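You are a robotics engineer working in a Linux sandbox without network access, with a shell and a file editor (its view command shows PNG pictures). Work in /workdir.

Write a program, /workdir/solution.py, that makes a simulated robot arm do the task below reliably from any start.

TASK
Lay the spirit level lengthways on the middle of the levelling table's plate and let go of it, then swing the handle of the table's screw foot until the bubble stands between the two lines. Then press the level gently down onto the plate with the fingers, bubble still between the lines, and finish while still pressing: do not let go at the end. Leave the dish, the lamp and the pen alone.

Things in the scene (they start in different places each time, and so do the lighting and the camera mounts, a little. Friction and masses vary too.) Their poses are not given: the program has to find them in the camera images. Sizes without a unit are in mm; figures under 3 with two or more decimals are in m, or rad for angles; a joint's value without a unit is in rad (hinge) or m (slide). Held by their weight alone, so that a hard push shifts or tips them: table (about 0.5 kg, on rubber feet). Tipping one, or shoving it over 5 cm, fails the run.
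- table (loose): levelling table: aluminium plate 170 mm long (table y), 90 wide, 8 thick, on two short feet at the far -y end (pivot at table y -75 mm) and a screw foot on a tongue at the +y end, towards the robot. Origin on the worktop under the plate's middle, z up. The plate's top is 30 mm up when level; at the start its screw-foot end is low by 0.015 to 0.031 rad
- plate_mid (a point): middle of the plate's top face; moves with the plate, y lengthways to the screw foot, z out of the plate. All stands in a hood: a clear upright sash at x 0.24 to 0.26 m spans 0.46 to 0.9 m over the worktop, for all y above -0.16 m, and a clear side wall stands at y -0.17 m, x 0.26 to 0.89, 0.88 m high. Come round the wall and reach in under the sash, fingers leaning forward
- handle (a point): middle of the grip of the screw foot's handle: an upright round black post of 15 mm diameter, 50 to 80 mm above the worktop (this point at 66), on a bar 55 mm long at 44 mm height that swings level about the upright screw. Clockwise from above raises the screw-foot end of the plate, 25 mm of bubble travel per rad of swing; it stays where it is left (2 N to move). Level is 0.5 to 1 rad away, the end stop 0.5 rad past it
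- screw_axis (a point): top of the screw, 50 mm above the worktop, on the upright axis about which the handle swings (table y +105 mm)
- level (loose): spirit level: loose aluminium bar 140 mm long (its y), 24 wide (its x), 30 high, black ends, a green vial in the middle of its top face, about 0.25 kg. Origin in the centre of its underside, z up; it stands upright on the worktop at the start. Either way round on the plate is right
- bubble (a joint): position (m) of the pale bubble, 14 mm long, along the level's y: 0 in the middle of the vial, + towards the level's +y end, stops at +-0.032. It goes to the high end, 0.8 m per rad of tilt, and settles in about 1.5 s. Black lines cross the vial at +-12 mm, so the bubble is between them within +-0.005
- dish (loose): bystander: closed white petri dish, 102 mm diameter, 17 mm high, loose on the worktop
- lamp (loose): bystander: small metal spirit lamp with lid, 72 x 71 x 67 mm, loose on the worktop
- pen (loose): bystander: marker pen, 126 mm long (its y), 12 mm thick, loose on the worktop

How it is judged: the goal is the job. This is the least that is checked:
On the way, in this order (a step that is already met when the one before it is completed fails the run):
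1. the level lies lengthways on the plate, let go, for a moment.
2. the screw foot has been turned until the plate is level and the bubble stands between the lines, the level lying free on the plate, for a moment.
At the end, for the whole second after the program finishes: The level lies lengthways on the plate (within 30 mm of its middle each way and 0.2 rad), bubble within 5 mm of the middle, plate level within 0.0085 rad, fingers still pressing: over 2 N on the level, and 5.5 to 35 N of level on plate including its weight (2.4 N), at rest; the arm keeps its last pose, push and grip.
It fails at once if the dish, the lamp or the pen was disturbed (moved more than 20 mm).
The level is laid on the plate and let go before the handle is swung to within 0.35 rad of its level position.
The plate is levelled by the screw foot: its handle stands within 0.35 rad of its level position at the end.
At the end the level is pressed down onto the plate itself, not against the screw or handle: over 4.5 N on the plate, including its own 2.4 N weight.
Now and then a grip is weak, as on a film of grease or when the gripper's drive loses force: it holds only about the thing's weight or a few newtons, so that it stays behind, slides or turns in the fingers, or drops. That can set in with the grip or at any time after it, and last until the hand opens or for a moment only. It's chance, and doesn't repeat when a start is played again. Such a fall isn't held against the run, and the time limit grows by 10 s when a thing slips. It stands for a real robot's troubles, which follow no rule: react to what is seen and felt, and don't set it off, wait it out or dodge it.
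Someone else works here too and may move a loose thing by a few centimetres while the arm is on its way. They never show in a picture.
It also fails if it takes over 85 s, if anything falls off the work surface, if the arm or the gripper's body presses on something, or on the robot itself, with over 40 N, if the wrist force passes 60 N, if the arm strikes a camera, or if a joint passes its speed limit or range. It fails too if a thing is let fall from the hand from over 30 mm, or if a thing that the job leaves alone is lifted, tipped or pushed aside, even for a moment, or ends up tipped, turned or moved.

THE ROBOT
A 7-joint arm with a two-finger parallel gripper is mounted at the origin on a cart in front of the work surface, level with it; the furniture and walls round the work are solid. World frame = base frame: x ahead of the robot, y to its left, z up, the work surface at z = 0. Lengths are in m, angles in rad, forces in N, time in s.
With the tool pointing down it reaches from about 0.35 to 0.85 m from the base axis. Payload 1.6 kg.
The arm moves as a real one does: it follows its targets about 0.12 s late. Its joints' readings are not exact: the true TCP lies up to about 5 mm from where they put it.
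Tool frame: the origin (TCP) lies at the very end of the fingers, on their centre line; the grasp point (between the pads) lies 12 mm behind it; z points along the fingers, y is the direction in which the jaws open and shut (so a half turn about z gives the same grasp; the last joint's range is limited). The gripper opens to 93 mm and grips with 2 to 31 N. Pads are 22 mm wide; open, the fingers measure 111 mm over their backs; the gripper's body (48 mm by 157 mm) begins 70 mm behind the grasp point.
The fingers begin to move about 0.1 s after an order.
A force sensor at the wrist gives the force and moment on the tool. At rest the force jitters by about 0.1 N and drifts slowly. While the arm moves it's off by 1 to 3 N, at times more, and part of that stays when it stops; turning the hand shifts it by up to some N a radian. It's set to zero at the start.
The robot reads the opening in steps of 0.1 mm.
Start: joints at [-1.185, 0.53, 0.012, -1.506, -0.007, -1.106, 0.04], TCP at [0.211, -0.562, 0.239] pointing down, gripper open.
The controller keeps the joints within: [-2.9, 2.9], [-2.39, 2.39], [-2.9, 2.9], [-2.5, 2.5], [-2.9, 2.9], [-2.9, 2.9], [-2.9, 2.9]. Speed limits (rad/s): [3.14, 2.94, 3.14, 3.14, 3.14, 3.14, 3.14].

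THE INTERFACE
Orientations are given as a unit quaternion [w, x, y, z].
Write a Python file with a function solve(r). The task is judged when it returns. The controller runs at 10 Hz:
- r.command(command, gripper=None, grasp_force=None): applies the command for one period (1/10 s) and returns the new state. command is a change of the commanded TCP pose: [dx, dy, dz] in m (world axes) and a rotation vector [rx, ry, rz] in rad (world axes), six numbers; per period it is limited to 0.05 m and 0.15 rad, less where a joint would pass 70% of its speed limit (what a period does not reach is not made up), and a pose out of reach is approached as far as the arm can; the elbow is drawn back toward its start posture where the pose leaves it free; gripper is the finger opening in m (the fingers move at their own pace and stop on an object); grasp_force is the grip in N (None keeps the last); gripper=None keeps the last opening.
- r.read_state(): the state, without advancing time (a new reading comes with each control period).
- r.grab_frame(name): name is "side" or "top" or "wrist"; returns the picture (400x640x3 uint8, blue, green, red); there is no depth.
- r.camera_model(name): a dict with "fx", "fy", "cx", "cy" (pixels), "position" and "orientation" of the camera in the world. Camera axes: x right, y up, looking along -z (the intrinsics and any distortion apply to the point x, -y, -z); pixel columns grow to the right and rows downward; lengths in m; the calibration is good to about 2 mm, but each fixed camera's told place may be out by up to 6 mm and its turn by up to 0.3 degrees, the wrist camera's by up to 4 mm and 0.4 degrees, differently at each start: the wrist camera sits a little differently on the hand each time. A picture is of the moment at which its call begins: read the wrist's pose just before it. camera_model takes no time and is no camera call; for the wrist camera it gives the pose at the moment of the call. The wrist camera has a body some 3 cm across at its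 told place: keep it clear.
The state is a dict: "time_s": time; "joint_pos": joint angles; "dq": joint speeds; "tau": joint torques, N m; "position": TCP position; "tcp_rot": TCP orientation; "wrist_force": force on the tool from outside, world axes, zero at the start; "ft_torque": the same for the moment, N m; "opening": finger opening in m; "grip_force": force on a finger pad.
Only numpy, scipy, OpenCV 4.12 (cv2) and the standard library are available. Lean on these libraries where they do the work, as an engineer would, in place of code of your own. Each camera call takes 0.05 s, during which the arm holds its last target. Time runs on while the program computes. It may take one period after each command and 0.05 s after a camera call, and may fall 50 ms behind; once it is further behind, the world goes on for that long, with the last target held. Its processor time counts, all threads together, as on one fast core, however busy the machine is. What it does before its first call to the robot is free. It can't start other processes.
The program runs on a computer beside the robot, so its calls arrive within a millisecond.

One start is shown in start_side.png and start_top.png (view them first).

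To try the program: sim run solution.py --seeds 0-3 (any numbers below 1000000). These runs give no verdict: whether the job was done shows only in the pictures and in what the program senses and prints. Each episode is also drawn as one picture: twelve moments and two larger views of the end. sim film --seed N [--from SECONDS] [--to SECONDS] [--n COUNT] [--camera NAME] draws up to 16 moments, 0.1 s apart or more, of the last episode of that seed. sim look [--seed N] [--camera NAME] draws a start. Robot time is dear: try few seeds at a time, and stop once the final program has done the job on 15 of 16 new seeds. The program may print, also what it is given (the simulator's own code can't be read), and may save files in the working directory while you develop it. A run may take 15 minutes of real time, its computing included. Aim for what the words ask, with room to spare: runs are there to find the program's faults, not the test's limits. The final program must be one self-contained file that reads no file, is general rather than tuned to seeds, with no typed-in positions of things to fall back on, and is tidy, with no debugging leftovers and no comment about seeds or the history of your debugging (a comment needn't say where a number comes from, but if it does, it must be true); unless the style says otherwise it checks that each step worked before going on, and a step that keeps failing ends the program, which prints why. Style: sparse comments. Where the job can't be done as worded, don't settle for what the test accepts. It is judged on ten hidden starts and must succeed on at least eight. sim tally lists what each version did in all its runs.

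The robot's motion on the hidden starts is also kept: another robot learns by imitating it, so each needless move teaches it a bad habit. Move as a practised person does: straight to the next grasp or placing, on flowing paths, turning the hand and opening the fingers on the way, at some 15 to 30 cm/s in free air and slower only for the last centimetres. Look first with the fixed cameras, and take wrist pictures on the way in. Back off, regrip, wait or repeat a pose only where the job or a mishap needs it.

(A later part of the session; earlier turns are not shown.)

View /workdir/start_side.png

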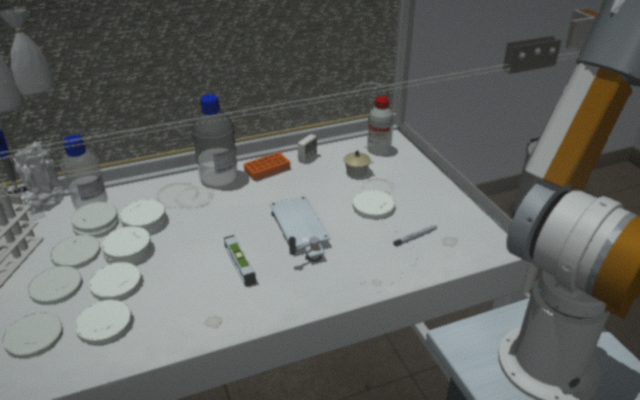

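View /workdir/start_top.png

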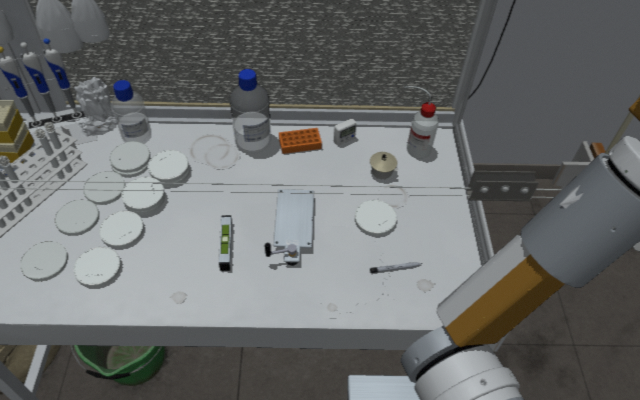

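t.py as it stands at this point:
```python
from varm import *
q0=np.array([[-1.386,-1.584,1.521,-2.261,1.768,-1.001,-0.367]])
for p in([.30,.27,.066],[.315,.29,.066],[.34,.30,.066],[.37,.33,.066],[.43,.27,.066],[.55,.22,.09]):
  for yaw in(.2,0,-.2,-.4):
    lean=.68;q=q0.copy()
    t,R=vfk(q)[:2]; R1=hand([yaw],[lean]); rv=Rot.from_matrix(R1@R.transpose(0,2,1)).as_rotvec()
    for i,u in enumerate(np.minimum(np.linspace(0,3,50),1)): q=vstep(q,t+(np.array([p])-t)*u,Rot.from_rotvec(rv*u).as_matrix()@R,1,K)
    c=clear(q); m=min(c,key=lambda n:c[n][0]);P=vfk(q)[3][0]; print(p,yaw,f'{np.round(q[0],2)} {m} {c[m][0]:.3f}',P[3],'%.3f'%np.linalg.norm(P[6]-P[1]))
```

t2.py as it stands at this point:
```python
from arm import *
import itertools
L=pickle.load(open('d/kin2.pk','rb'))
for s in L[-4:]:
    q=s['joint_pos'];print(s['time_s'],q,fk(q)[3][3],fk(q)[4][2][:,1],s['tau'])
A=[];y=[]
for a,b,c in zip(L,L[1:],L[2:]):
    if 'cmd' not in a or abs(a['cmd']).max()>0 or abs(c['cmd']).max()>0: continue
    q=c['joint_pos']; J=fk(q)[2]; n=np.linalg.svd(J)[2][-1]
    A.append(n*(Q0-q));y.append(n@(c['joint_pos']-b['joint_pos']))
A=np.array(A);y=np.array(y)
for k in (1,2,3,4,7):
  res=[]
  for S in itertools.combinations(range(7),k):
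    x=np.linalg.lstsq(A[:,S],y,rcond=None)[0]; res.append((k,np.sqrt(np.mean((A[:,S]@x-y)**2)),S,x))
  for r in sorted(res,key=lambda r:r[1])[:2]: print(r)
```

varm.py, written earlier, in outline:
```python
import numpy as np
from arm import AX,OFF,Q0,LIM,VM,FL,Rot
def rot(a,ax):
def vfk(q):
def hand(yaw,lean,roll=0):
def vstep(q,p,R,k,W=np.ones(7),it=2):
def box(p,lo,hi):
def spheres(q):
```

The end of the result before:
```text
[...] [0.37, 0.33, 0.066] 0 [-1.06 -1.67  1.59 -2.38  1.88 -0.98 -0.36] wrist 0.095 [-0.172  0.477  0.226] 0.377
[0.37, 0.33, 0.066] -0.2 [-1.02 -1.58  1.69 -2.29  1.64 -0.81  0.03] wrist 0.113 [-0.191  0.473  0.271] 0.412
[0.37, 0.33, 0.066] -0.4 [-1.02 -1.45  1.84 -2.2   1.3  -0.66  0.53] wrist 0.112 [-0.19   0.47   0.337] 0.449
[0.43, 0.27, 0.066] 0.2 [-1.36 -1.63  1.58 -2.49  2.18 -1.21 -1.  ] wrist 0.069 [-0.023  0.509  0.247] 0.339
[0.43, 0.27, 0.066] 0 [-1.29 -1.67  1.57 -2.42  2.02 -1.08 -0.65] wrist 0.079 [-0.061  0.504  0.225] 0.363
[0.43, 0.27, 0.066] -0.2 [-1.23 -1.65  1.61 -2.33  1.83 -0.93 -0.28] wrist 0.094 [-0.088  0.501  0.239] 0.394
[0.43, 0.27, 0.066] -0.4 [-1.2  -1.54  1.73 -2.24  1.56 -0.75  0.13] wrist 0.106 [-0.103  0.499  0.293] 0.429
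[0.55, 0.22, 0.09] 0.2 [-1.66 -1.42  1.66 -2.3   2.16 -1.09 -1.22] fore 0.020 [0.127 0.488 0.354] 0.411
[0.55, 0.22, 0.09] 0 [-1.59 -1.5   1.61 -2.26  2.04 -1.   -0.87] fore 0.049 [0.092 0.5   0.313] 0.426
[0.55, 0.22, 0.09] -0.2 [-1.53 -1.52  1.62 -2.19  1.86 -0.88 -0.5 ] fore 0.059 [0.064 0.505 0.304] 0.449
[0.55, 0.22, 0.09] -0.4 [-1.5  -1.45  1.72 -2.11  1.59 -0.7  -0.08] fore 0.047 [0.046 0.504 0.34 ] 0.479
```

```bash
cd /workdir; cat > solution.py <<'E'
"""Lay the spirit level on the levelling table, level the plate, press the level down.

Things are (x, y, yaw), yaw pointing away from the robot; hand poses are (x, y, z, yaw, lean).
"""
from itertools import permutations

import cv2
import numpy as np
from scipy.interpolate import BSpline
from scipy.spatial.transform import Rotation

cv2.setNumThreads(1)

DT = 0.1
LEAN = 0.7
POSE_SCALE = np.array([1, 1, 1, 0.27, 0.27])  # turns count as the distance they move the wrist
SHOULDER, WRIST_TO_TCP, MIN_REACH = np.array([0, 0, 0.277]), 0.30, 0.365
# Spline points round the wall: the elbow folds back and comes down on the left, below the sash.
ROUTE = [(0.095, -0.356, 0.303, -0.819, 0.357), (0.158, -0.078, 0.381, -0.539, 0.608),
         (0.212, 0.170, 0.360, -0.310, 0.883), (0.273, 0.326, 0.195, -0.096, 0.970)]
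HOOD_MIDDLE, HOOD_HALF = np.array([0.57, 0.25]), 0.33

LEVEL_HEIGHT, LEVEL_WIDTH, VIAL_LENGTH = 0.030, 0.024, 0.083
PLATE_TOP, PLATE_LOW, PLATE_SLOPE = 0.030, 0.0283, 0.023
PLATE_DOTS = np.array([(0.077, 0.037), (0.077, -0.037), (-0.077, 0.037), (-0.077, -0.037)])
SCREW_BACK, BAR, POST_Z, POST_RADIUS = 0.105, 0.055, 0.066, 0.0075
BUBBLE_PER_RAD = 0.025
PAD_HALF, GRASP_Z, TIP_GAP = 0.011, 0.015, 0.006
PRESS_BACK, PRESS_FORCE = 0.047, 10.0


class Failure(Exception):
    """The job cannot go on."""


class Mishap(Exception):
    """A step went wrong and may be tried again."""


def heading(yaw):
    return np.array([np.cos(yaw), np.sin(yaw)])


def to_world(thing, ahead, left=0.0):
    return thing[:2] + ahead * heading(thing[2]) + left * heading(thing[2] + np.pi / 2)


def to_local(thing, point):
    d = point[:2] - thing[:2]
    return np.array([d @ heading(thing[2]), d @ heading(thing[2] + np.pi / 2)])


def hand_rotation(pose):
    return Rotation.from_euler("ZYX", [pose[3], -pose[4], np.pi])


def offset(pose, ahead=0.0, up=0.0):
    return pose + np.r_[ahead * heading(pose[3]), up, 0, 0]


def reachable_yaw(xy, z, yaw):
    """Turn the hand to the right until the elbow need not fold to its limit."""
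    while yaw > -0.7:
        wrist = np.r_[xy, z] - hand_rotation([0, 0, 0, yaw, LEAN]).apply([0, 0, WRIST_TO_TCP])
        if np.linalg.norm(wrist - SHOULDER) > MIN_REACH:
            break
        yaw -= 0.02
    return yaw


class Shot:
    def __init__(self, robot, name):
        self.state = robot.read_state()
        cam = robot.camera_model(name)
        self.image = robot.grab_frame(name)
        self.eye = np.asarray(cam["position"])
        rot = Rotation.from_quat(cam["orientation"], scalar_first=True).as_matrix()
        lens = np.array([[cam["fx"], 0, cam["cx"]], [0, cam["fy"], cam["cy"]], [0, 0, 1]])
        self.matrix = lens @ np.diag([1, -1, -1]) @ rot.T

    def plan(self, centre, z, half, res, yaw=0.0):
        """View of the plane at height z, columns along yaw, and its pixel-to-world map."""
        nx, ny = np.round(np.broadcast_to(half, 2) / res).astype(int)
        axes = res * np.c_[heading(yaw), heading(yaw + np.pi / 2)]
        corner = centre[:2] - axes @ (nx, ny)
        plane = np.c_[np.r_[axes, [[0, 0]]], np.r_[corner, z] - self.eye]
        view = cv2.warpPerspective(self.image, self.matrix @ plane, (2 * nx + 1, 2 * ny + 1),
                                   flags=cv2.INTER_LINEAR | cv2.WARP_INVERSE_MAP)
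        return view, lambda pixels: corner + np.asarray(pixels) @ axes.T


def vial_mask(view):
    b, g, r = cv2.split(view.astype(np.float32))
    return ((g - b > 0.33 * g + 4) & (g > 1.05 * r) & (r > b + 0.15 * g)).astype(np.uint8)


def find_level(shot, near, base, half, res=0.0007, min_length=0.074):
    """Pose of the level standing at height base. A partly hidden vial is measured from its far end."""
    view, world = shot.plan(near, base + LEVEL_HEIGHT, half, res)
    mask = cv2.morphologyEx(vial_mask(view), cv2.MORPH_CLOSE, np.ones((int(0.018 / res) | 1,) * 2, np.uint8))
    contours, _ = cv2.findContours(mask, cv2.RETR_EXTERNAL, cv2.CHAIN_APPROX_SIMPLE)
    for contour in sorted(contours, key=cv2.contourArea, reverse=True):
        box = world(cv2.boxPoints(cv2.minAreaRect(contour)))
        short, long = sorted((box[1] - box[0], box[2] - box[1]), key=np.linalg.norm)
        length = np.linalg.norm(long)
        if min_length < length < 0.098 and 0.011 < np.linalg.norm(short) < 0.025:
            axis = long / np.copysign(length, long[0])
            hidden = VIAL_LENGTH - length if min_length < 0.07 else 0.0
            return np.r_[box.mean(0) - axis * hidden / 2, np.arctan2(axis[1], axis[0])]
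    return None


def find_dots(shot, near, half, contrast):
    res = 0.001
    view, world = shot.plan(near, PLATE_TOP - 0.001, half, res)
    grey = cv2.GaussianBlur(cv2.cvtColor(view, cv2.COLOR_BGR2GRAY).astype(np.float32), (0, 0), 1.3)
    dip = 1 - (grey + 3) / (cv2.blur(grey, (13, 13)) + 3)
    peaks = (dip == cv2.dilate(dip, np.ones((7, 7), np.uint8))) & (dip > 0.6 * contrast) & (grey > 3)
    pixels = np.argwhere(peaks[8:-8, 8:-8])[:, ::-1] + 8
    ring = np.round(6 * heading(np.arange(16) * np.pi / 8)).astype(int)
    around = grey[pixels[:, 1:] + ring[1], pixels[:, :1] + ring[0]]
    strength = 1 - grey[pixels[:, 1], pixels[:, 0]] / (np.sort(around)[:, 4] + 1)
    best = [i for i in np.argsort(-strength)[:30] if strength[i] > contrast]
    return world(pixels[best]), strength[best]


def find_table(shot, near, half, contrast=0.3, need=3):
    """Pose of the plate from the dark screws in its corners."""
    dots, strength = find_dots(shot, near, half, contrast)
    z, model = dots @ (1, 1j), PLATE_DOTS @ (1, 1j)
    best, best_score = None, 0.0
    for a, b in permutations(range(4), 2):
        turn = (z[None] - z[:, None]) / (model[b] - model[a])
        fits = (abs(abs(turn) - 1) < 0.05) & (abs(np.angle(turn)) < 0.7)
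        for i, j in np.argwhere(fits if a < b else np.zeros_like(fits)):
            gaps = abs((z[i] + (model - model[a]) * turn[i, j])[:, None] - z)
            seen = gaps.min(1) < 0.005
            match = gaps.argmin(1)[seen]
            score = np.minimum(strength[match], 0.4).sum() - 20 * gaps.min(1)[seen].sum()
            if seen.sum() >= need and score > best_score:
                yaw = np.angle(np.vdot(model[seen] - model[seen].mean(), z[match] - z[match].mean()))
                middle = z[match].mean() - model[seen].mean() * np.exp(1j * yaw)
                best, best_score = np.array([middle.real, middle.imag, yaw]), score
    return best


def find_post(shot, table):
    res, screw = 0.0005, to_world(table, -SCREW_BACK)
    view, world = shot.plan(screw, POST_Z, 0.10, res)
    value = view.max(2)
    if not value.any():
        return None
    dark = (value < 0.22 * np.median(value[value > 0])).astype(np.uint8)
    dark = cv2.morphologyEx(dark, cv2.MORPH_OPEN, cv2.getStructuringElement(cv2.MORPH_ELLIPSE, (15, 15)))
    _, _, stats, centres = cv2.connectedComponentsWithStats(dark)
    for area, point in zip(stats[1:, cv2.CC_STAT_AREA] * res ** 2, world(centres[1:])):
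        slant = np.linalg.norm(point - shot.eye[:2]) / (shot.eye[2] - POST_Z)
        expected = np.pi * POST_RADIUS ** 2 + 2 * POST_RADIUS * 0.03 * slant
        beside_plate = abs(to_local(table, point)[1]) > 0.022 or to_local(table, point)[0] < -SCREW_BACK
        if abs(np.linalg.norm(point - screw) - BAR) < 0.008 and 0.7 < area / expected < 1.5 and beside_plate:
            return point
    return None


def read_bubble(shot, level):
    """Distance of the bubble from the middle of the vial, positive towards the far end."""
    res = 0.00025
    view, _ = shot.plan(level, PLATE_LOW + LEVEL_HEIGHT, (0.05, 0.0035), res, level[2])
    strip = view.mean(0, keepdims=True)
    green = np.flatnonzero(vial_mask(strip)[0])
    if len(green) == 0 or np.ptp(green) * res < 0.074:
        return None
    b, g, _ = strip[0, green[0]:green[-1] + 1].T
    pale = (b > 0.45 * np.median(g) + 0.5 * np.median(b)) & (b > 0.45 * g) & (g > 1.07 * b)
    pale = np.flatnonzero(cv2.morphologyEx(pale[None].astype(np.uint8), cv2.MORPH_OPEN, np.ones((1, 5), np.uint8),
                                           borderValue=0))
    if len(pale) == 0 or not 0.009 < np.ptp(pale) * res < 0.018:
        return None
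    return (pale[0] + pale[-1] - len(b) + 1) / 2 * res


class Arm:
    def __init__(self, robot):
        self.robot = robot
        self.state = robot.read_state()
        self.rotation = Rotation.from_quat(self.state["tcp_rot"], scalar_first=True)
        yaw, pitch, _ = self.rotation.as_euler("ZYX")
        self.pose = np.r_[self.state["position"], yaw, -pitch]
        self.opening = self.grip = None

    @property
    def force(self):
        return np.asarray(self.state["wrist_force"])

    def step(self, pose):
        rotation = hand_rotation(pose)
        change = np.r_[pose[:3] - self.pose[:3], (rotation * self.rotation.inv()).as_rotvec()]
        self.pose, self.rotation = np.array(pose), rotation
        self.state = self.robot.command(change, self.opening, self.grip)

    def hold(self, ticks=1):
        for _ in range(ticks):
            self.step(self.pose)

    def move(self, points, speed=0.27, end_speed=0.0, looks=(), look=None, watch=None):
        """Follow the spline over points. look() runs at the given distances from the end and may
        return a better goal, which is blended in; watch() runs at every tick."""
        points = np.array([self.pose, *points])
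        k = min(3, len(points) - 1)
        knots = np.r_[[0] * k, np.linspace(0, 1, len(points) - k + 1), [1] * k]
        path = BSpline(knots, points, k)(np.linspace(0, 1, 300))
        arc = np.r_[0, np.linalg.norm(np.diff(path, axis=0) * POSE_SCALE, axis=1).cumsum()]
        looks = [d for d in sorted(looks, reverse=True) if d < arc[-1]]
        shift, wanted, left, v, calm = np.zeros(5), np.zeros(5), arc[-1], 0.0, self.force
        while True:
            lag = np.linalg.norm((wanted - shift) * POSE_SCALE)
            if left <= 0 and lag < 1e-5:
                return
            # A large correction is finished before the last centimetres are travelled.
            room = max(left - (0.03 if lag > 0.004 else 0.0), 0.0)
            v = min(v + 0.06, speed, max(np.sqrt(end_speed ** 2 + 0.45 * room) - 0.02, 0.012 * (room > 0)))
            left = max(left - v * DT, 0.0)
            if lag > 0:
                shift = shift + (wanted - shift) * min(1.0, np.clip(0.4 * lag, 0.001, 0.012) / lag)
            self.step(np.array([np.interp(arc[-1] - left, arc, column) for column in path.T]) + shift)
            if np.linalg.norm(self.force - calm) > 15 and self.force[2] > calm[2] - 5:
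                self.back_off()
                raise Mishap("the hand ran into something")
            if watch:
                watch()
            if looks and left <= looks[0]:
                looks = [d for d in looks if d < left]
                goal = look()
                if goal is not None:
                    wanted = goal - points[-1]

    def back_off(self):
        self.step(np.r_[self.state["position"] + (0, 0, 0.003), self.pose[3:]])
        self.hold(2)

    def touch_down(self, threshold, lowest):
        """Creep down until the upward force has grown by threshold; returns the force before contact."""
        free = [self.force[2]]
        while self.pose[2] > lowest:
            self.step(offset(self.pose, up=-0.001))
            rise = self.force[2] - np.median(free)
            if rise > threshold:
                return np.median(free)
            if rise < 1.0:
                free.append(self.force[2])
        raise Mishap("nothing was felt under the hand")

    def close(self, grip):
        self.opening, self.grip = 0.0, grip
        self.hold(2)
        for _ in range(15):
            before = self.state["opening"]
            self.hold()
            if before - self.state["opening"] < 0.0005:
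                break
        return self.state["opening"]

    def release(self, opening):
        clear = min(self.state["opening"] + 0.006, opening - 0.001)
        self.opening = opening
        for _ in range(10):
            self.hold()
            if self.state["opening"] > clear:
                break


class Job:
    def __init__(self, robot):
        self.robot, self.arm = robot, Arm(robot)
        self.level = self.table = self.post = None
        self.base = 0.0  # height of what the level stands on
        self.camera_bias = 0.0  # how far to the left the wrist camera sees things
        self.inside = False

    def run(self):
        self.survey()
        self.attempt("laying the level on the plate", self.lay, self.find_again, 5)
        self.attempt("levelling the plate and pressing", self.level_and_press, self.view_handle, 4)

    def attempt(self, name, step, recover, tries):
        for i in range(tries):
            try:
                if i:
                    recover()
                return step()
            except Mishap as mishap:
                print(f"{name}: {mishap}")
        raise Failure(f"{name} failed {tries} times")

    def survey(self):
        for name in ("top", "side"):
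            shot = Shot(self.robot, name)
            if self.level is None:
                self.level = find_level(shot, HOOD_MIDDLE, 0.0, HOOD_HALF, 0.0015)
            if self.table is None:
                self.table = find_table(shot, HOOD_MIDDLE, HOOD_HALF, contrast=0.12, need=4)
            if self.level is not None and self.table is not None:
                return
        if self.level is None:
            raise Failure("the fixed cameras do not show the level")

    def see_table(self, shot):
        table = None if self.table is None else find_table(shot, self.table, 0.17)
        if table is None:
            table = find_table(shot, HOOD_MIDDLE, HOOD_HALF, need=4)
        if table is not None:
            self.table = table
        return table is not None

    def see_level(self, shot, half=0.12):
        for base in (PLATE_LOW, 0.0) if self.base else (0.0, PLATE_LOW):
            level = find_level(shot, self.level, base, half, max(0.0006, half / 220))
            if level is not None and self.over_plate(level) == (base > 0):
                self.level, self.base = level, base
                return True
        return False

    def over_plate(self, level):
        return self.table is not None and bool(np.all(abs(to_local(self.table, level)) < (0.085, 0.045)))

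    def find_again(self):
        arm = self.arm
        if not self.inside:
            raise Failure("the way into the hood is blocked")
        arm.release(0.055)
        xy = to_world(self.level, -0.06)
        view = np.r_[xy, 0.13, reachable_yaw(xy, 0.13, arm.pose[3]), LEAN]
        arm.move([np.r_[arm.pose[:2], max(arm.pose[2], 0.11), arm.pose[3:]], view])
        shot = Shot(self.robot, "wrist")
        self.see_table(shot)
        if not any(self.see_level(s, 0.25) for s in (shot, Shot(self.robot, "top"))):
            raise Failure("the level is not to be seen standing upright")

    def lay(self):
        held = self.pick()
        self.place(held)
        self.view_handle()
        ahead, left = to_local(self.table, self.level)
        if not self.base or max(abs(ahead), abs(left)) > 0.015 or abs(self.level[2] - self.table[2]) > 0.1:
            raise Mishap("the level is not on the middle of the plate")

    def grasp_pose(self):
        lean = LEAN + (PLATE_SLOPE if self.base else 0.0)
        return np.r_[to_world(self.level, 0.004, -self.camera_bias), self.base + GRASP_Z, self.level[2], lean]

    def pick(self):
        arm, sightings = self.arm, []

        def look():
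            shot = Shot(self.robot, "wrist")
            sightings.append(self.see_level(shot))
            if len(sightings) < 3 or self.table is None:
                self.see_table(shot)
            return self.grasp_pose()

        arm.opening = 0.055
        goal = self.grasp_pose()
        route = [] if self.inside else ROUTE
        arm.move([*route, offset(goal, -0.04, 0.08), goal], looks=(0.23, 0.15, 0.09, 0.05), look=look)
        self.inside = True
        if self.table is None:
            raise Mishap("the table has not been seen")
        if abs(arm.close(16.0) - LEVEL_WIDTH) > 0.004:
            raise Mishap("the fingers did not close on the level")
        held = self.see_held()
        if held is None:
            raise Mishap("the level does not show between the fingers")
        self.camera_bias = np.clip(held[1], -0.006, 0.006)
        return held

    def see_held(self, shot=None):
        """Where the level's middle is seen from the fingertips: (ahead, left)."""
        shot = shot or Shot(self.robot, "wrist")
        tcp = shot.state["position"]
        yaw = Rotation.from_quat(shot.state["tcp_rot"], scalar_first=True).as_euler("ZYX")[0]
        level = find_level(shot, tcp, tcp[2] - GRASP_Z, 0.07, 0.0004, min_length=0.04)
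        return None if level is None else to_local(np.r_[tcp[:2], yaw], level)

    def place(self, held):
        arm, start, slid = self.arm, self.arm.pose, 0.0

        def goal():
            xy = to_world(self.table, -held[0], -held[1])
            return np.r_[xy, PLATE_LOW + GRASP_Z + 0.004 + slid, self.table[2], LEAN + PLATE_SLOPE]

        def watch():
            if arm.state["opening"] < LEVEL_WIDTH - 0.006:
                self.level = np.r_[arm.state["position"][:2], arm.pose[3]]
                raise Mishap("the level slipped out of the fingers")

        def look():
            nonlocal slid
            shot = Shot(self.robot, "wrist")
            self.see_table(shot)
            now = self.see_held(shot)
            if now is None or np.linalg.norm(now - held) > 0.0015:
                slid = 0.012
            return goal()

        end = goal()
        z = self.carry_height(start, end)
        above = [np.r_[pose[:2], z, pose[3:]] for pose in (start, end)]
        arm.move([*above, end], 0.22, 0.03, looks=(0.17, 0.11, 0.045), look=look, watch=watch)
        self.level, self.base = self.table.copy(), PLATE_LOW
        arm.touch_down(3.0, PLATE_LOW + GRASP_Z - 0.007)
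        arm.release(0.042)

    def carry_height(self, start, end):
        return PLATE_LOW + GRASP_Z + 0.055

    def push_pose(self, post, yaw):
        reach = POST_RADIUS + PAD_HALF * np.cos(LEAN) - 0.0006
        return np.r_[to_world(np.r_[post, yaw], -reach, -self.camera_bias), POST_Z - 0.002, yaw, LEAN]

    def push_yaw(self, post):
        x, y = post - to_world(self.table, -SCREW_BACK)
        return reachable_yaw(post - (0.03, 0), POST_Z, np.clip(np.arctan2(-x, y) - 0.35, -0.5, 0.2))

    def view_handle(self):
        """Go to just behind the handle, looking at it, the plate and the level on the way."""
        arm, seen = self.arm, {}

        def goal():
            post = to_world(self.table, -SCREW_BACK - 0.03, 0.045) if self.post is None else self.post
            return offset(self.push_pose(post, self.push_yaw(post)), -0.012)

        def look():
            shot = Shot(self.robot, "wrist")
            self.see_table(shot)
            seen["level"] = self.see_level(shot)
            post = find_post(shot, self.table)
            if post is not None:
                self.post = seen["post"] = post
            return goal()

        def close_when_clear():
            if arm.state["position"][2] > 0.08:
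                arm.opening = TIP_GAP

        end = goal()
        rise = np.r_[offset(arm.pose, -0.015)[:2], 0.125, arm.pose[3:]]
        arm.move([rise, offset(end, -0.03, 0.075), offset(end, -0.02, 0.005), end], 0.22,
                 looks=(0.11, 0.075, 0.045), look=look, watch=close_when_clear)
        if not seen.get("level"):
            raise Mishap("the level cannot be seen")
        if "post" not in seen:
            raise Mishap("the handle cannot be seen")

    def bubble(self):
        for _ in range(3):
            shot = Shot(self.robot, "wrist")
            position = read_bubble(shot, self.level) if self.see_level(shot, 0.08) else None
            if position is not None:
                return position
            self.arm.hold()
        raise Mishap("the bubble cannot be seen")

    def settled_bubble(self):
        position = self.bubble()
        for _ in range(10):
            self.arm.hold(3)
            before, position = position, self.bubble()
            if abs(position - before) < 0.0004:
                break
        return position

    def post_arc(self, angle):
        """Places of the post during a clockwise swing."""
        screw = to_world(self.table, -SCREW_BACK)
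        arm = self.post - screw
        start = np.arctan2(arm[1], arm[0])
        return [self.post + BAR * (heading(start - a) - heading(start)) for a in np.linspace(0, angle, 9)]

    def push_handle(self, angle):
        arc = self.post_arc(angle)
        yaws = np.linspace(self.arm.pose[3], self.push_yaw(arc[-1]) if angle > 0.3 else self.arm.pose[3], len(arc))
        self.arm.move([self.push_pose(post, yaw) for post, yaw in zip(arc, yaws)], 0.06)
        self.post = arc[-1]
        self.arm.move([offset(self.arm.pose, -0.005)])

    def pull_handle(self, angle):
        arm, arc = self.arm, self.post_arc(angle)
        poses = [offset(self.push_pose(post, arm.pose[3]), 0.02) for post in arc]
        arm.release(0.032)
        arm.move(poses[:1], 0.08)
        if arm.close(5.0) < POST_RADIUS:
            raise Mishap("the fingers did not close on the handle")
        arm.move(poses[1:], 0.04)
        self.post = arc[-1]
        arm.release(0.028)
        arm.move([offset(arm.pose, -0.03)], 0.08)
        arm.opening = TIP_GAP

    def level_and_press(self):
        position = self.bubble()
        for _ in range(4):
            if abs(position) < 0.0025:
                return self.press()
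            if position > 0:
                self.push_handle((position - 0.0005) / BUBBLE_PER_RAD)
            else:
                self.pull_handle(position / BUBBLE_PER_RAD)
            before, position = position, self.settled_bubble()
            if abs(before) > 0.006 and abs(position - before) < 0.25 * abs(before):
                raise Mishap("the handle did not follow the fingers")
        raise Mishap("the bubble does not come to the middle")

    def press(self):
        arm = self.arm
        top = PLATE_TOP + LEVEL_HEIGHT + PAD_HALF * np.sin(LEAN)

        def goal():
            xy = to_world(self.level, -PRESS_BACK + PAD_HALF * np.cos(LEAN), -self.camera_bias)
            return np.r_[xy, top + 0.007, self.level[2], LEAN]

        def look():
            self.see_level(Shot(self.robot, "wrist"))
            return goal()

        end = goal()
        arm.move([offset(arm.pose, -0.008, 0.05), offset(end, -0.015, 0.04), end], 0.18, 0.03,
                 looks=(0.04,), look=look)
        zero = arm.touch_down(2.5, top - 0.009)
        steady = 0
        for _ in range(40):
            error = PRESS_FORCE - (arm.force[2] - zero)
            steady = steady + 1 if abs(error) < 2.5 else 0
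            if steady >= 5:
                break
            arm.step(offset(arm.pose, up=0.0 if steady else -np.clip(error * 4e-5, -0.0005, 0.0005)))
        else:
            raise Mishap("the pressing force does not settle")
        position = self.bubble()
        if abs(position) > 0.004:
            raise Mishap("the bubble has left the middle")
        print(f"pressing with {arm.force[2] - zero:.1f} N, bubble {1000 * position:+.1f} mm from the middle")


def solve(r):
    try:
        Job(r).run()
    except Failure as failure:
        print(f"stopped: {failure}")
E
cat > t.py <<'E'
import pickle,glob,time,numpy as np
from solution import *
np.set_printoptions(precision=4,suppress=True,linewidth=170)
class Fake:
    def __init__(s,c,im,st=None): s.c,s.im,s.st=c,im,st
    def read_state(s): return s.st
    def camera_model(s,n): return s.c
    def grab_frame(s,n): return s.im
if __name__=='__main__':
  for f in sorted(glob.glob('d/start*')):
    o=pickle.load(open(f,'rb'))
    for n in('top','side'):
        sh=Shot(Fake(*o[n]),n); t=time.time()
        print(n,find_level(sh,HOOD_MIDDLE,0,HOOD_HALF,.0015),find_table(sh,HOOD_MIDDLE,HOOD_HALF,.12,4),'%.3f'%(time.time()-t),end=' | ')
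    print()
  for st,c,im in pickle.load(open('d/F.pk','rb')):
    sh=Shot(Fake(c,im,st),'w');t=time.time(); l=find_level(sh,np.array([.5,.42]),0,.12,.0006);t1=time.time(); tb=find_table(sh,np.array([.5,.26]),.17);t2=time.time()
    print(st['position'],l,tb,tb is not None and find_post(sh,tb),l is not None and read_bubble(sh,l),'%.3f %.3f %.3f'%(t1-t,t2-t1,time.time()-t2))
E
python3 t.py
```

```text
top [0.4711 0.4491 0.2985] [ 0.5252  0.264  -0.2406] 0.016 | side None None 0.011 | 
top [0.4847 0.4359 0.2526] [ 0.4685  0.2485 -0.0832] 0.012 | side [0.4876 0.4379 0.2526] [ 0.4707  0.2497 -0.0953] 0.011 | 
top [0.5224 0.4225 0.2783] [ 0.5132  0.2868 -0.1913] 0.011 | side [0.5187 0.4258 0.2783] None 0.012 | 
top [0.5282 0.4419 0.1853] [ 0.5152  0.2513 -0.2672] 0.011 | side [0.5084 0.45   0.187 ] None 0.011 | 
top [0.4783 0.4586 0.1912] [0.4952 0.2935 0.0324] 0.011 | side [0.4809 0.4501 0.1882] None 0.012 | 
top None [ 0.5355  0.2502 -0.2251] 0.012 | side None None 0.011 | 
top [0.516  0.4281 0.0935] [ 0.4885  0.2552 -0.2409] 0.012 | side [0.5131 0.4354 0.0907] None 0.012 | 
top None [ 0.505   0.2575 -0.1418] 0.011 | side [0.507  0.4486 0.2347] None 0.011 | 
top [0.5142 0.4219 0.3303] [ 0.4615  0.2645 -0.2608] 0.011 | side None None 0.011 | 
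top [0.477 0.433 0.   ] [ 0.5207  0.278  -0.1823] 0.011 | side [0.4815 0.4382 0.    ] None 0.012 | 
top [0.4815 0.4344 0.0278] [ 0.486   0.286  -0.0181] 0.011 | side None [ 0.4868  0.2802 -0.0318] 0.012 | 
top [0.5302 0.4555 0.    ] [ 0.537   0.255  -0.0258] 0.012 | side None None 0.011 | 
[0.2694 0.278  0.2407] [0.5268 0.4461 0.192 ] [ 0.5142  0.253  -0.2627] None None 0.004 0.002 0.007
[0.3254 0.3373 0.1818] [0.5257 0.4453 0.19  ] [ 0.5132  0.2525 -0.2666] [0.3885 0.3315] None 0.003 0.002 0.006
[0.3923 0.3849 0.1279] [0.5247 0.4443 0.19  ] [ 0.5125  0.2515 -0.2734] None None 0.003 0.003 0.007
[0.4404 0.4137 0.0962] [0.5241 0.4436 0.19  ] [ 0.5122  0.2505 -0.2793] None None 0.003 0.002 0.007
[0.4503 0.4195 0.0903] [0.5241 0.4433 0.1882] [ 0.5122  0.2507 -0.2771] None None 0.003 0.002 0.007
[0.4503 0.4201 0.0904] [0.5242 0.4433 0.1862] [ 0.5116  0.2511 -0.2794] None None 0.003 0.002 0.006
[0.4802 0.2496 0.1002] [0.5239 0.4458 0.1932] [ 0.5122  0.252  -0.2643] None None 0.003 0.002 0.006
[0.3403 0.3195 0.1202] [0.5271 0.4476 0.1936] [ 0.5148  0.2535 -0.2653] [0.3899 0.3327] None 0.003 0.003 0.007
```

```bash
cd /workdir; cat > t2.py <<'E'
from t import *
I=[]
for f in sorted(glob.glob('d/start*')):
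    o=pickle.load(open(f,'rb'));r=[]
    for n in('top','side'):
        v,w=Shot(Fake(*o[n]),n).plan(np.array([.5,.44]),.03,(.09,.04),.0015)
        g=v[...,1].astype(int)-v[...,0]; k=np.unravel_index(g.argmax(),g.shape); print(n,v[k],end=' ')
        r+=[v,cv2.cvtColor(vial_mask(v)*255,cv2.COLOR_GRAY2BGR)]
    I.append(np.hstack(r));print()
cv2.imwrite('pics/t.png',cv2.resize(np.vstack(I),None,fx=2,fy=2))
st,c,im=pickle.load(open('d/F.pk','rb'))[-3];sh=Shot(Fake(c,im,st),'w');l=find_level(sh,np.array([.5,.42]),0,.12,.0006)
v,_=sh.plan(l,.03,(.05,.0035),.001,l[2]);print(v.mean(0).T.astype(int))
E
python3 t2.py
```

View /workdir/pics/t.png

```text
top [ 39 119  90] side [ 37 121  91] 
top [31 99 76] side [  1 104  74] 
top [31 98 74] side [  3 143  99] 
top [32 99 75] side [  6 110  77] 
top [31 98 75] side [  1 114  81] 
top [ 56 109  89] side [ 63 122 102] 
top [ 32 101  77] side [  6 122  87] 
top [ 53 106  85] side [  2 107  76] 
top [31 95 74] side [ 46 113  87] 
top [ 40 121  94] side [  1 134  99] 
top [ 37 114  90] side [ 48 134 105] 
top [ 40 116  90] side [ 48 143 109] 
[[118 117 117 117 116 116 115 107  74  29  10   8   8   7   8   8   7   8   7   7   7   7   7   6   6   5   6   6   5   6   4   5   5   5   6   5   5   6   9   9   4
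    4  15  49  85 102 105 105 105 104 104 103 103 102 102 101  94  66  26   5   3   4   7   8   5   2   2   2   3   2   2   2   2   2   2   3   2   2   1   1   2   1
    1   1   1   1   2   1   2   2   7  34  71  97 109 110 110 110 110 109 110]
 [115 115 114 114 114 113 113 106  85  74  76  76  76  77  76  76  76  76  75  76  76  75  75  75  75  74  74  74  74  74  74  74  74  74  73  73  67  45  29  48  67
   72  74  85 108 123 126 126 126 126 125 125 124 124 124 123 116  96  77  71  67  51  29  36  60  69  70  70  70  70  69  70  69  70  70  70  69  69  69  69  69  69
   69  69  69  69  69  69  69  69  69  73  84  98 106 108 108 108 107 107 107]
 [113 112 112 112 111 111 110 103  78  58  56  56  56  56  56  56  55  55  55  55  55  55  55  55  54  54  54  54  54  54  53  53  53  53  54  53  48  32  21  34  48
   51  55  71 100 116 119 119 118 118 117 117 117 116 116 116 108  85  59  51  47  36  20  25  42  49  50  50  50  49  49  50  49  49  49  50  50  49  49  49  49  48
   48  48  49  49  49  49  49  49  50  58  77  95 104 106 106 105 105 105 105]]
```

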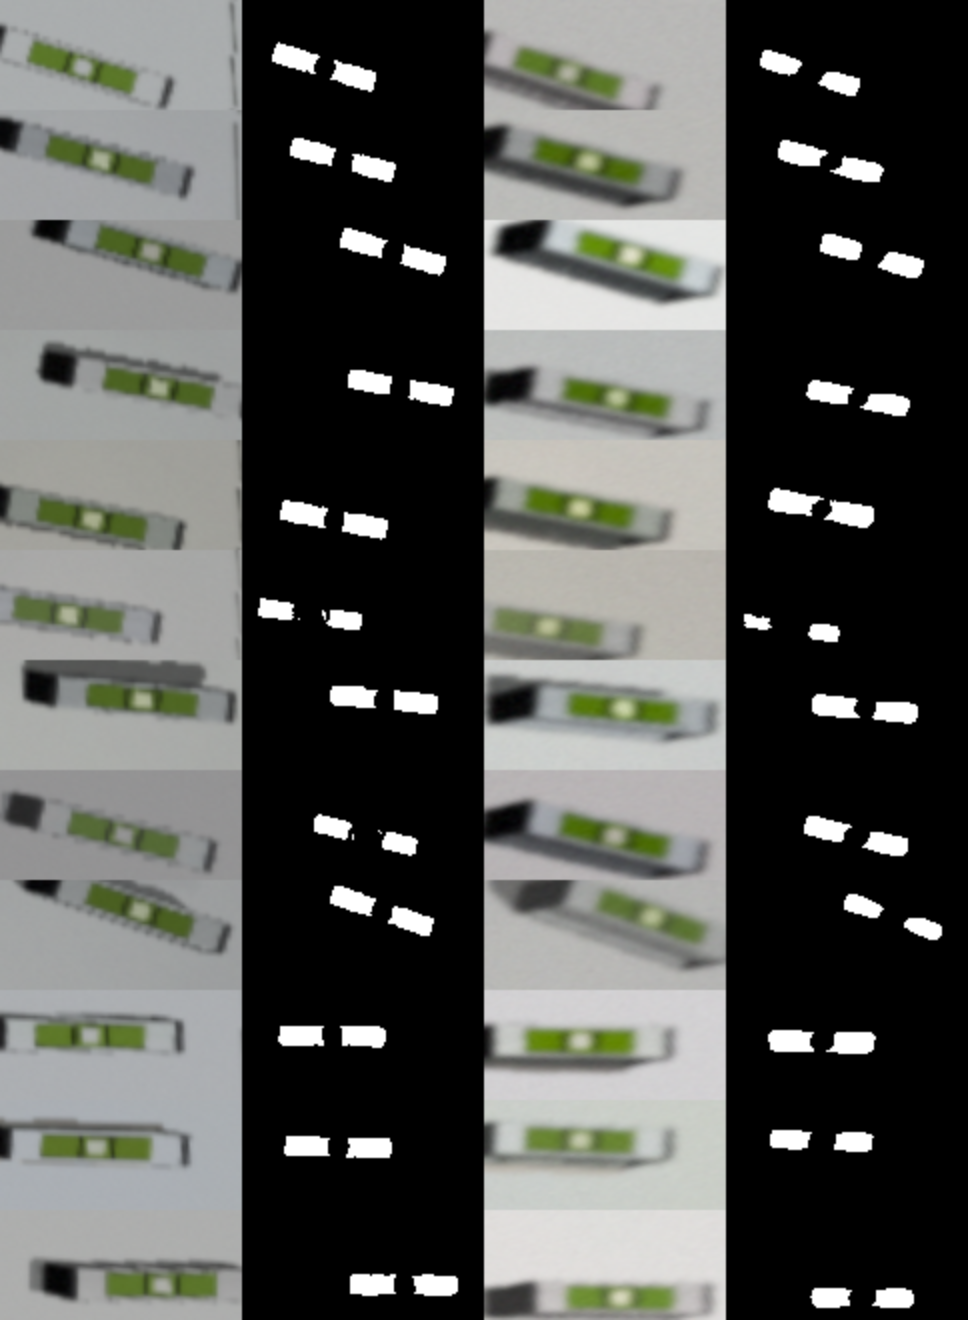

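```bash
cd /workdir; python3 - <<'E'
s=open('solution.py').read()
s=s.replace("((g - b > 0.33 * g + 4) & (g > 1.05 * r) & (r > b + 0.15 * g))","((g - b > 0.2 * g + 4) & (g > 1.05 * r) & (r - b > 0.42 * (g - b)))")
s=s.replace("int(0.018 / res)","int(0.026 / res)")
a=s.index("    b, g, _ = strip");b=s.index("class Arm")
s=s[:a]+'''    blue = strip[0, green[0] + 6:green[-1] - 5, 0]
    rise = blue - np.median(blue)
    pale = np.flatnonzero(rise > 0.4 * rise.max())
    if rise.max() < 15 or not 0.009 < np.ptp(pale) * res < 0.018:
        return None
    return (pale[0] + pale[-1] - len(blue) + 1) / 2 * res


'''+s[b:]
s=s.replace("    dark = (value < 0.22 * np.median(value[value > 0])).astype(np.uint8)","    black, usual = np.percentile(value[value > 0], (0.2, 60))\n    dark = (value < black + 0.18 * (usual - black)).astype(np.uint8)")
open('solution.py','w').write(s)
E
python3 t.py | cut -c1-150
cat > mkdev.py <<'E'
import sys
s=open('solution.py').read()
s+='''
import pickle, time as _t
_solve=solve
class Proxy:
    def __init__(s,r): s.r=r; s.L=[]; s.F=[]; s.E=[]; s.id=int(abs(r.camera_model('top')['position'][0])*1e8)
    def read_state(s): return s.r.read_state()
    def camera_model(s,n): return s.r.camera_model(n)
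    def grab_frame(s,n):
        st,c=s.r.read_state(),s.r.camera_model(n); im=s.r.grab_frame(n); s.F.append((st,c,im,n)); return im
    def command(s,c,g=None,f=None):
        st=s.r.command(c,g,f); s.L.append(dict(st,cmd=np.array(c),g=g)); return st
def _wrap(cls,name):
    f=getattr(cls,name)
    def g(self,*a,**k):
        t=P.r.read_state()['time_s']; o=f(self,*a,**k)
        x=[self.level,self.table,self.post] if cls is Job else []
        P.E.append('%.1f-%.1f %s -> %s %s'%(t,P.r.read_state()['time_s'],name,np.round(o,4) if o is not None else '',' '.join(str(np.round(v,4)) for v in x if v is not None))); return o
    setattr(cls,name,g)
for n in('survey','see_level','see_table','pick','see_held','place','view_handle','bubble','push_handle','pull_handle','press','find_again'): _wrap(Job,n)
for n in('touch_down','close'): _wrap(Arm,n)
def solve(r):
    global P
    P=Proxy(r); print('id',P.id)
    try: _solve(P)
    finally: pickle.dump((P.L,P.F,P.E),open('/workdir/d/run_%d.pk'%P.id,'wb'))
'''
s+=''.join(open(f).read() for f in sys.argv[1:])
open('dev.py','w').write(s)
E
cat > show.py <<'E'
import sys,pickle,cv2
from varm import *
np.set_printoptions(precision=4,suppress=True,linewidth=190)
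L,F,E=pickle.load(open('d/run_%s.pk'%sys.argv[1],'rb'))
if 'e' in sys.argv[2]: print('\n'.join(E))
Q=np.array([s['joint_pos'] for s in L]);c=clear(Q);T=np.array([s['time_s'] for s in L])
print('clear',{k:(round(v[12:].min(),3),round(T[12+v[12:].argmin()],1)) for k,v in c.items() if v[12:].min()<.06},'q4',Q[:,3].min().round(2),'q2',Q[:,1].min().round(2))
if 'l' in sys.argv[2]:
  p=L[0]['position']-0;P=np.cumsum([s['cmd'][:3] for s in L],0)+F[0][0]['position']
  for s,p in zip(L,P):
    if float(sys.argv[3])<=s['time_s']<=float(sys.argv[4]): print('%.2f'%s['time_s'],p,s['position'],s['wrist_force'].round(1),'%.4f %.1f'%(s['opening'],s['grip_force']),s['joint_pos'][1].round(3))
if 'p' in sys.argv[2]:
  I=[cv2.putText(cv2.resize(f[2],(480,300)),'%.1f'%f[0]['time_s'],(5,20),0,.6,(0,0,255),2) for f in F if len(sys.argv)<4 or float(sys.argv[3])<=f[0]['time_s']<=float(sys.argv[4])][:24]
  I+=[I[0]*0]*(-len(I)%4); cv2.imwrite('pics/t.png',np.vstack([np.hstack(I[i:i+4]) for i in range(0,len(I),4)]))
E
python3 mkdev.py; sim run dev.py --seeds 0; python3 show.py 27355851 elp 0 30 | sed 's/np.float64//g'
```

View /workdir/pics/t.png

```text
top [0.4712 0.4493 0.2985] [ 0.5252  0.264  -0.2406] 0.017 | side [0.4723 0.4539 0.307 ] None 0.014 | 
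top [0.4849 0.4361 0.2573] [ 0.4685  0.2485 -0.0832] 0.016 | side [0.4876 0.4379 0.2526] [ 0.4707  0.2497 -0.0953] 0.015 | 
top [0.5223 0.4226 0.2818] [ 0.5132  0.2868 -0.1913] 0.016 | side [0.5189 0.4261 0.2749] None 0.017 | 
top [0.528 0.442 0.187] [ 0.5152  0.2513 -0.2672] 0.015 | side [0.5089 0.4501 0.187 ] None 0.016 | 
top [0.4785 0.4585 0.1974] [0.4952 0.2935 0.0324] 0.014 | side [0.4809 0.4503 0.1927] None 0.016 | 
top [0.4605 0.4474 0.1504] [ 0.5355  0.2502 -0.2251] 0.015 | side [0.4578 0.4564 0.1599] None 0.015 | 
top [0.5159 0.4283 0.0965] [ 0.4885  0.2552 -0.2409] 0.015 | side [0.5132 0.4354 0.0997] None 0.016 | 
top [0.502  0.4477 0.2386] [ 0.505   0.2575 -0.1418] 0.015 | side [0.5072 0.4487 0.2355] None 0.015 | 
top [0.5142 0.4219 0.3367] [ 0.4615  0.2645 -0.2608] 0.015 | side [0.5349 0.4266 0.3379] None 0.014 | 
top [0.477  0.4328 0.0233] [ 0.5207  0.278  -0.1823] 0.014 | side [0.4815 0.4378 0.0278] None 0.016 | 
top [0.4815 0.4343 0.027 ] [ 0.486   0.286  -0.0181] 0.014 | side [0.4808 0.4293 0.0303] [ 0.4868  0.2802 -0.0318] 0.015 | 
top [0.531  0.4547 0.    ] [ 0.537   0.255  -0.0258] 0.015 | side [0.5122 0.4652 0.    ] None 0.015 | 
[0.2694 0.278  0.2407] [0.5268 0.4461 0.1927] [ 0.5142  0.253  -0.2627] None None 0.005 0.003 0.009
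[0.3254 0.3373 0.1818] [0.5257 0.4453 0.1908] [ 0.5132  0.2525 -0.2666] [0.3885 0.3315] None 0.004 0.003 0.009
[0.3923 0.3849 0.1279] [0.5247 0.4443 0.1889] [ 0.5125  0.2515 -0.2734] None None 0.004 0.004 0.009
[0.4404 0.4137 0.0962] [0.5242 0.4436 0.1896] [ 0.5122  0.2505 -0.2793] None None 0.005 0.004 0.008
[0.4503 0.4195 0.0903] [0.5242 0.4434 0.1882] [ 0.5122  0.2507 -0.2771] None None 0.005 0.003 0.008
[0.4503 0.4201 0.0904] [0.5243 0.4433 0.1874] [ 0.5116  0.2511 -0.2794] None None 0.004 0.003 0.008
[0.4802 0.2496 0.1002] [0.524  0.4458 0.1932] [ 0.5122  0.252  -0.2643] None None 0.004 0.003 0.008
[0.3403 0.3195 0.1202] [0.5271 0.4476 0.194 ] [ 0.5148  0.2535 -0.2653] [0.3899 0.3327] None 0.004 0.003 0.009
seed 0: stopped at 4.70 s: the program stopped with an error, or used up its computing time (4.7 s)
  peaks (forces smoothed over 0.04 s; joint_speed as a share of its limit): {'wrist_N': 0.58, 'joint_speed': 0.26}
  printed:
    Traceback (most recent call last):
      File "/workdir/dev.py", line 572, in solve
        try: _solve(P)
             ~~~~~~^^^
      File "/workdir/dev.py", line 546, in solve
        Job(r).run()
        ~~~~~~~~~~^^
      File "/workdir/dev.py", line 282, in run
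        self.attempt("laying the level on the plate", self.lay, self.find_again, 5)
        ~~~~~~~~~~~~^^^^^^^^^^^^^^^^^^^^^^^^^^^^^^^^^^^^^^^^^^^^^^^^^^^^^^^^^^^^^^^
      File "/workdir/dev.py", line 290, in attempt
        return step()
      File "/workdir/dev.py", line 340, in lay
        held = self.pick()
      File "/workdir/dev.py", line 563, in g
        t=P.r.read_state()['time_s']; o=f(self,*a,**k)
                                        ~^^^^^^^^^^^^^
      File "/workdir/dev.py", line 364, in pick
        arm.move([*route, offset(goal, -0.04, 0.08), goal], looks=(0.23, 0.15, 0.09, 0.05), look=look)
        ~~~~~~~~^^^^^^^^^^^^^^^^^^^^^^^^^^^^^^^^^^^^^^^^^^^^^^^^^^^^^^^^^^^^^^^^^^^^^^^^^^^^^^^^^^^^^^
      File "/workdir/dev.py", line 233, in move
        goal = look()
      File "/workdir/dev.py", line 356, in look
        sightings.append(self.see_level(shot))
                         ~~~~~~~~~~~~~~^^^^^^
      File "/workdir/dev.py", line 565, in g
        P.E.append('%.1f-%.1f %s -> %s %s'%(t,P.r.read_state()['time_s'],name,np.round(o,4) if o is not None else '',' '.join(str(np.round(v,4)) for v in x if v is not None))); return o
                                                                              ~~~~~~~~^^^^^
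    numpy._core._exceptions._UFuncOutputCastingError: Cannot cast ufunc 'multiply' output from dtype('float64') to dtype('bool') with casting rule 'same_kind'
    id 27355851
seed 0 drawn, picture: /workdir/pics/film_19_0.png
1 run
0.0-0.1 survey ->  [0.528 0.442 0.187] [ 0.5152  0.2513 -0.2672]
clear {'s_hand': ((0.056), (3.0)), 'body': ((0.046), (1.4)), 's_body': ((0.046), (3.4)), 'cam': ((0.043), (4.0)), 's_fing': ((0.047), (3.0))} q4 -2.42 q2 -1.97
0.15 [ 0.2082 -0.5572  0.2397] [ 0.2106 -0.5614  0.2384] [ 0.1 -0.1  0. ] 0.0932 0.0 0.529
0.25 [ 0.2034 -0.5484  0.2424] [ 0.2086 -0.5578  0.2388] [ 0.6 -0.3 -0.4] 0.0746 0.0 0.518
0.35 [ 0.1964 -0.5351  0.2466] [ 0.2035 -0.5492  0.2412] [0.2 1.5 0.8] 0.0577 0.0 0.492
0.45 [ 0.1875 -0.5172  0.2522] [ 0.1968 -0.5366  0.2456] [ 0.6 -0.3  0.7] 0.0553 0.0 0.453
0.55 [ 0.178  -0.4968  0.2585] [ 0.1884 -0.5195  0.2513] [-0.2  0.3 -1.9] 0.0551 0.0 0.401
0.65 [ 0.1691 -0.476   0.2649] [ 0.1794 -0.4993  0.258 ] [-0.7  1.6 -0. ] 0.0550 0.0 0.341
0.75 [ 0.1609 -0.4549  0.2713] [ 0.1708 -0.4783  0.2651] [-2.3 -1.1  0.9] 0.0550 0.0 0.28
0.85 [ 0.1535 -0.4334  0.2778] [ 0.1626 -0.4571  0.2717] [ 0.1 -1.4  0. ] 0.0550 0.0 0.218
0.95 [ 0.1469 -0.4115  0.2843] [ 0.155  -0.4356  0.2781] [-1.1 -1.1 -1.2] 0.0550 0.0 0.157
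1.05 [ 0.1411 -0.3893  0.2909] [ 0.148  -0.4139  0.2846] [-0.4  0.2 -0. ] 0.0550 0.0 0.095
1.15 [ 0.1364 -0.3668  0.2974] [ 0.1416 -0.3918  0.291 ] [ 0.3  0.  -0.4] 0.0550 0.0 0.033
1.25 [ 0.1326 -0.3439  0.3039] [ 0.1366 -0.3694  0.2975] [-0.9  0.  -0.2] 0.0550 0.0 -0.03
1.35 [ 0.1299 -0.3207  0.3104] [ 0.1326 -0.3466  0.304 ] [-1.1  1.1 -2.3] 0.0550 0.0 -0.094
1.45 [ 0.1283 -0.2971  0.3167] [ 0.1298 -0.3237  0.3104] [-0.7 -1.5 -0.6] 0.0550 0.0 -0.161
1.55 [ 0.1278 -0.2734  0.323 ] [ 0.1281 -0.3002  0.3167] [-0.7  0.9 -0.1] 0.0550 0.0 -0.229
1.65 [ 0.1284 -0.2494  0.329 ] [ 0.1275 -0.2765  0.3229] [-0.2  1.   0.7] 0.0550 0.0 -0.301
1.75 [ 0.1302 -0.2253  0.3348] [ 0.1278 -0.2526  0.3289] [-0.7  1.  -1. ] 0.0550 0.0 -0.375
1.85 [ 0.133  -0.201   0.3404] [ 0.1295 -0.2285  0.3347] [ 0.4 -0.4 -1.1] 0.0550 0.0 -0.451
1.95 [ 0.1368 -0.1766  0.3456] [ 0.1324 -0.2042  0.3403] [ 1.2 -0.1 -1.2] 0.0550 0.0 -0.528
2.05 [ 0.1413 -0.1522  0.3503] [ 0.1362 -0.1799  0.3455] [ 1.1  0.  -0.2] 0.0550 0.0 -0.605
2.15 [ 0.1465 -0.1277  0.3547] [ 0.1406 -0.1555  0.3504] [-1.5  0.8 -1.1] 0.0550 0.0 -0.681
2.25 [ 0.1519 -0.1032  0.3584] [ 0.1457 -0.1311  0.3547] [-0.  -0.2  0.6] 0.0550 0.0 -0.756
2.35 [ 0.1574 -0.0786  0.3616] [ 0.1511 -0.1067  0.3585] [-0.4 -0.1 -1.1] 0.0550 0.0 -0.829
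2.45 [ 0.1629 -0.054   0.364 ] [ 0.1565 -0.0822  0.3617] [-0.8  0.9 -1. ] 0.0550 0.0 -0.901
2.55 [ 0.1684 -0.0293  0.3656] [ 0.162  -0.0577  0.3642] [-0.7 -0.2 -0.6] 0.0550 0.0 -0.971
2.65 [ 0.174  -0.0046  0.3663] [ 0.1676 -0.0331  0.3659] [-0.1 -0.3 -0.5] 0.0550 0.0 -1.04
2.75 [0.1796 0.0201 0.3659] [ 0.1731 -0.0084  0.3667] [ 0.2  1.1 -1.9] 0.0550 0.0 -1.107
2.85 [0.1853 0.0447 0.3643] [0.1785 0.0162 0.3657] [-0.1 -1.4  0.3] 0.0550 0.0 -1.173
2.95 [0.191  0.0691 0.3612] [0.1841 0.0407 0.3638] [ 0.1 -0.1  0.2] 0.0550 0.0 -1.237
3.05 [0.197  0.0934 0.3566] [0.1899 0.065  0.361 ] [-0.8 -1.6  0.7] 0.0550 0.0 -1.3
3.15 [0.203  0.1172 0.3503] [0.1959 0.0892 0.3566] [-0.1  0.1 -1.1] 0.0550 0.0 -1.362
3.25 [0.2092 0.1405 0.3421] [0.2019 0.113  0.3505] [-0.4 -0.7  0. ] 0.0550 0.0 -1.424
3.35 [0.2156 0.1631 0.3319] [0.2082 0.1363 0.3426] [-1.1 -2.  -0.2] 0.0550 0.0 -1.485
3.45 [0.2223 0.1848 0.32  ] [0.2146 0.1589 0.3328] [-1.2 -0.2  0.7] 0.0550 0.0 -1.545
3.55 [0.2296 0.2056 0.3066] [0.2213 0.1808 0.3212] [-0.  -1.4 -1.8] 0.0550 0.0 -1.605
3.65 [0.2378 0.2254 0.292 ] [0.2283 0.2019 0.308 ] [-1.7 -0.3 -1.4] 0.0550 0.0 -1.663
3.75 [0.2471 0.2442 0.2766] [0.2364 0.2219 0.2937] [-0.7 -0.2 -1.1] 0.0550 0.0 -1.719
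3.85 [0.2577 0.262  0.2609] [0.2456 0.2408 0.2785] [ 0.4 -0.6 -0.3] 0.0550 0.0 -1.77
3.95 [0.2698 0.2788 0.2451] [0.256  0.2586 0.263 ] [-0.7  0.5 -1.3] 0.0550 0.0 -1.817
4.05 [0.2832 0.2948 0.2297] [0.2679 0.2756 0.2473] [-0.5 -0.4 -0.4] 0.0550 0.0 -1.857
4.15 [0.298  0.3099 0.2147] [0.2811 0.2916 0.2319] [-0.5 -1.5 -1.3] 0.0550 0.0 -1.891
4.25 [0.314  0.3242 0.2005] [0.2957 0.3067 0.217 ] [-0.6 -1.4  0.1] 0.0550 0.0 -1.919
4.35 [0.3311 0.3378 0.1872] [0.3116 0.3211 0.2027] [-0.6 -1.4 -1.9] 0.0550 0.0 -1.94
4.45 [0.3491 0.3508 0.1743] [0.3285 0.3347 0.1893] [-0.1  0.6 -1.9] 0.0550 0.0 -1.955
4.55 [0.3676 0.3632 0.1618] [0.3463 0.3477 0.1764] [ 0.4  1.1 -1.9] 0.0550 0.0 -1.965
4.65 [0.3864 0.375  0.1493] [0.3646 0.3602 0.1636] [ 0.  -0.4 -1.2] 0.0550 0.0 -1.97
```

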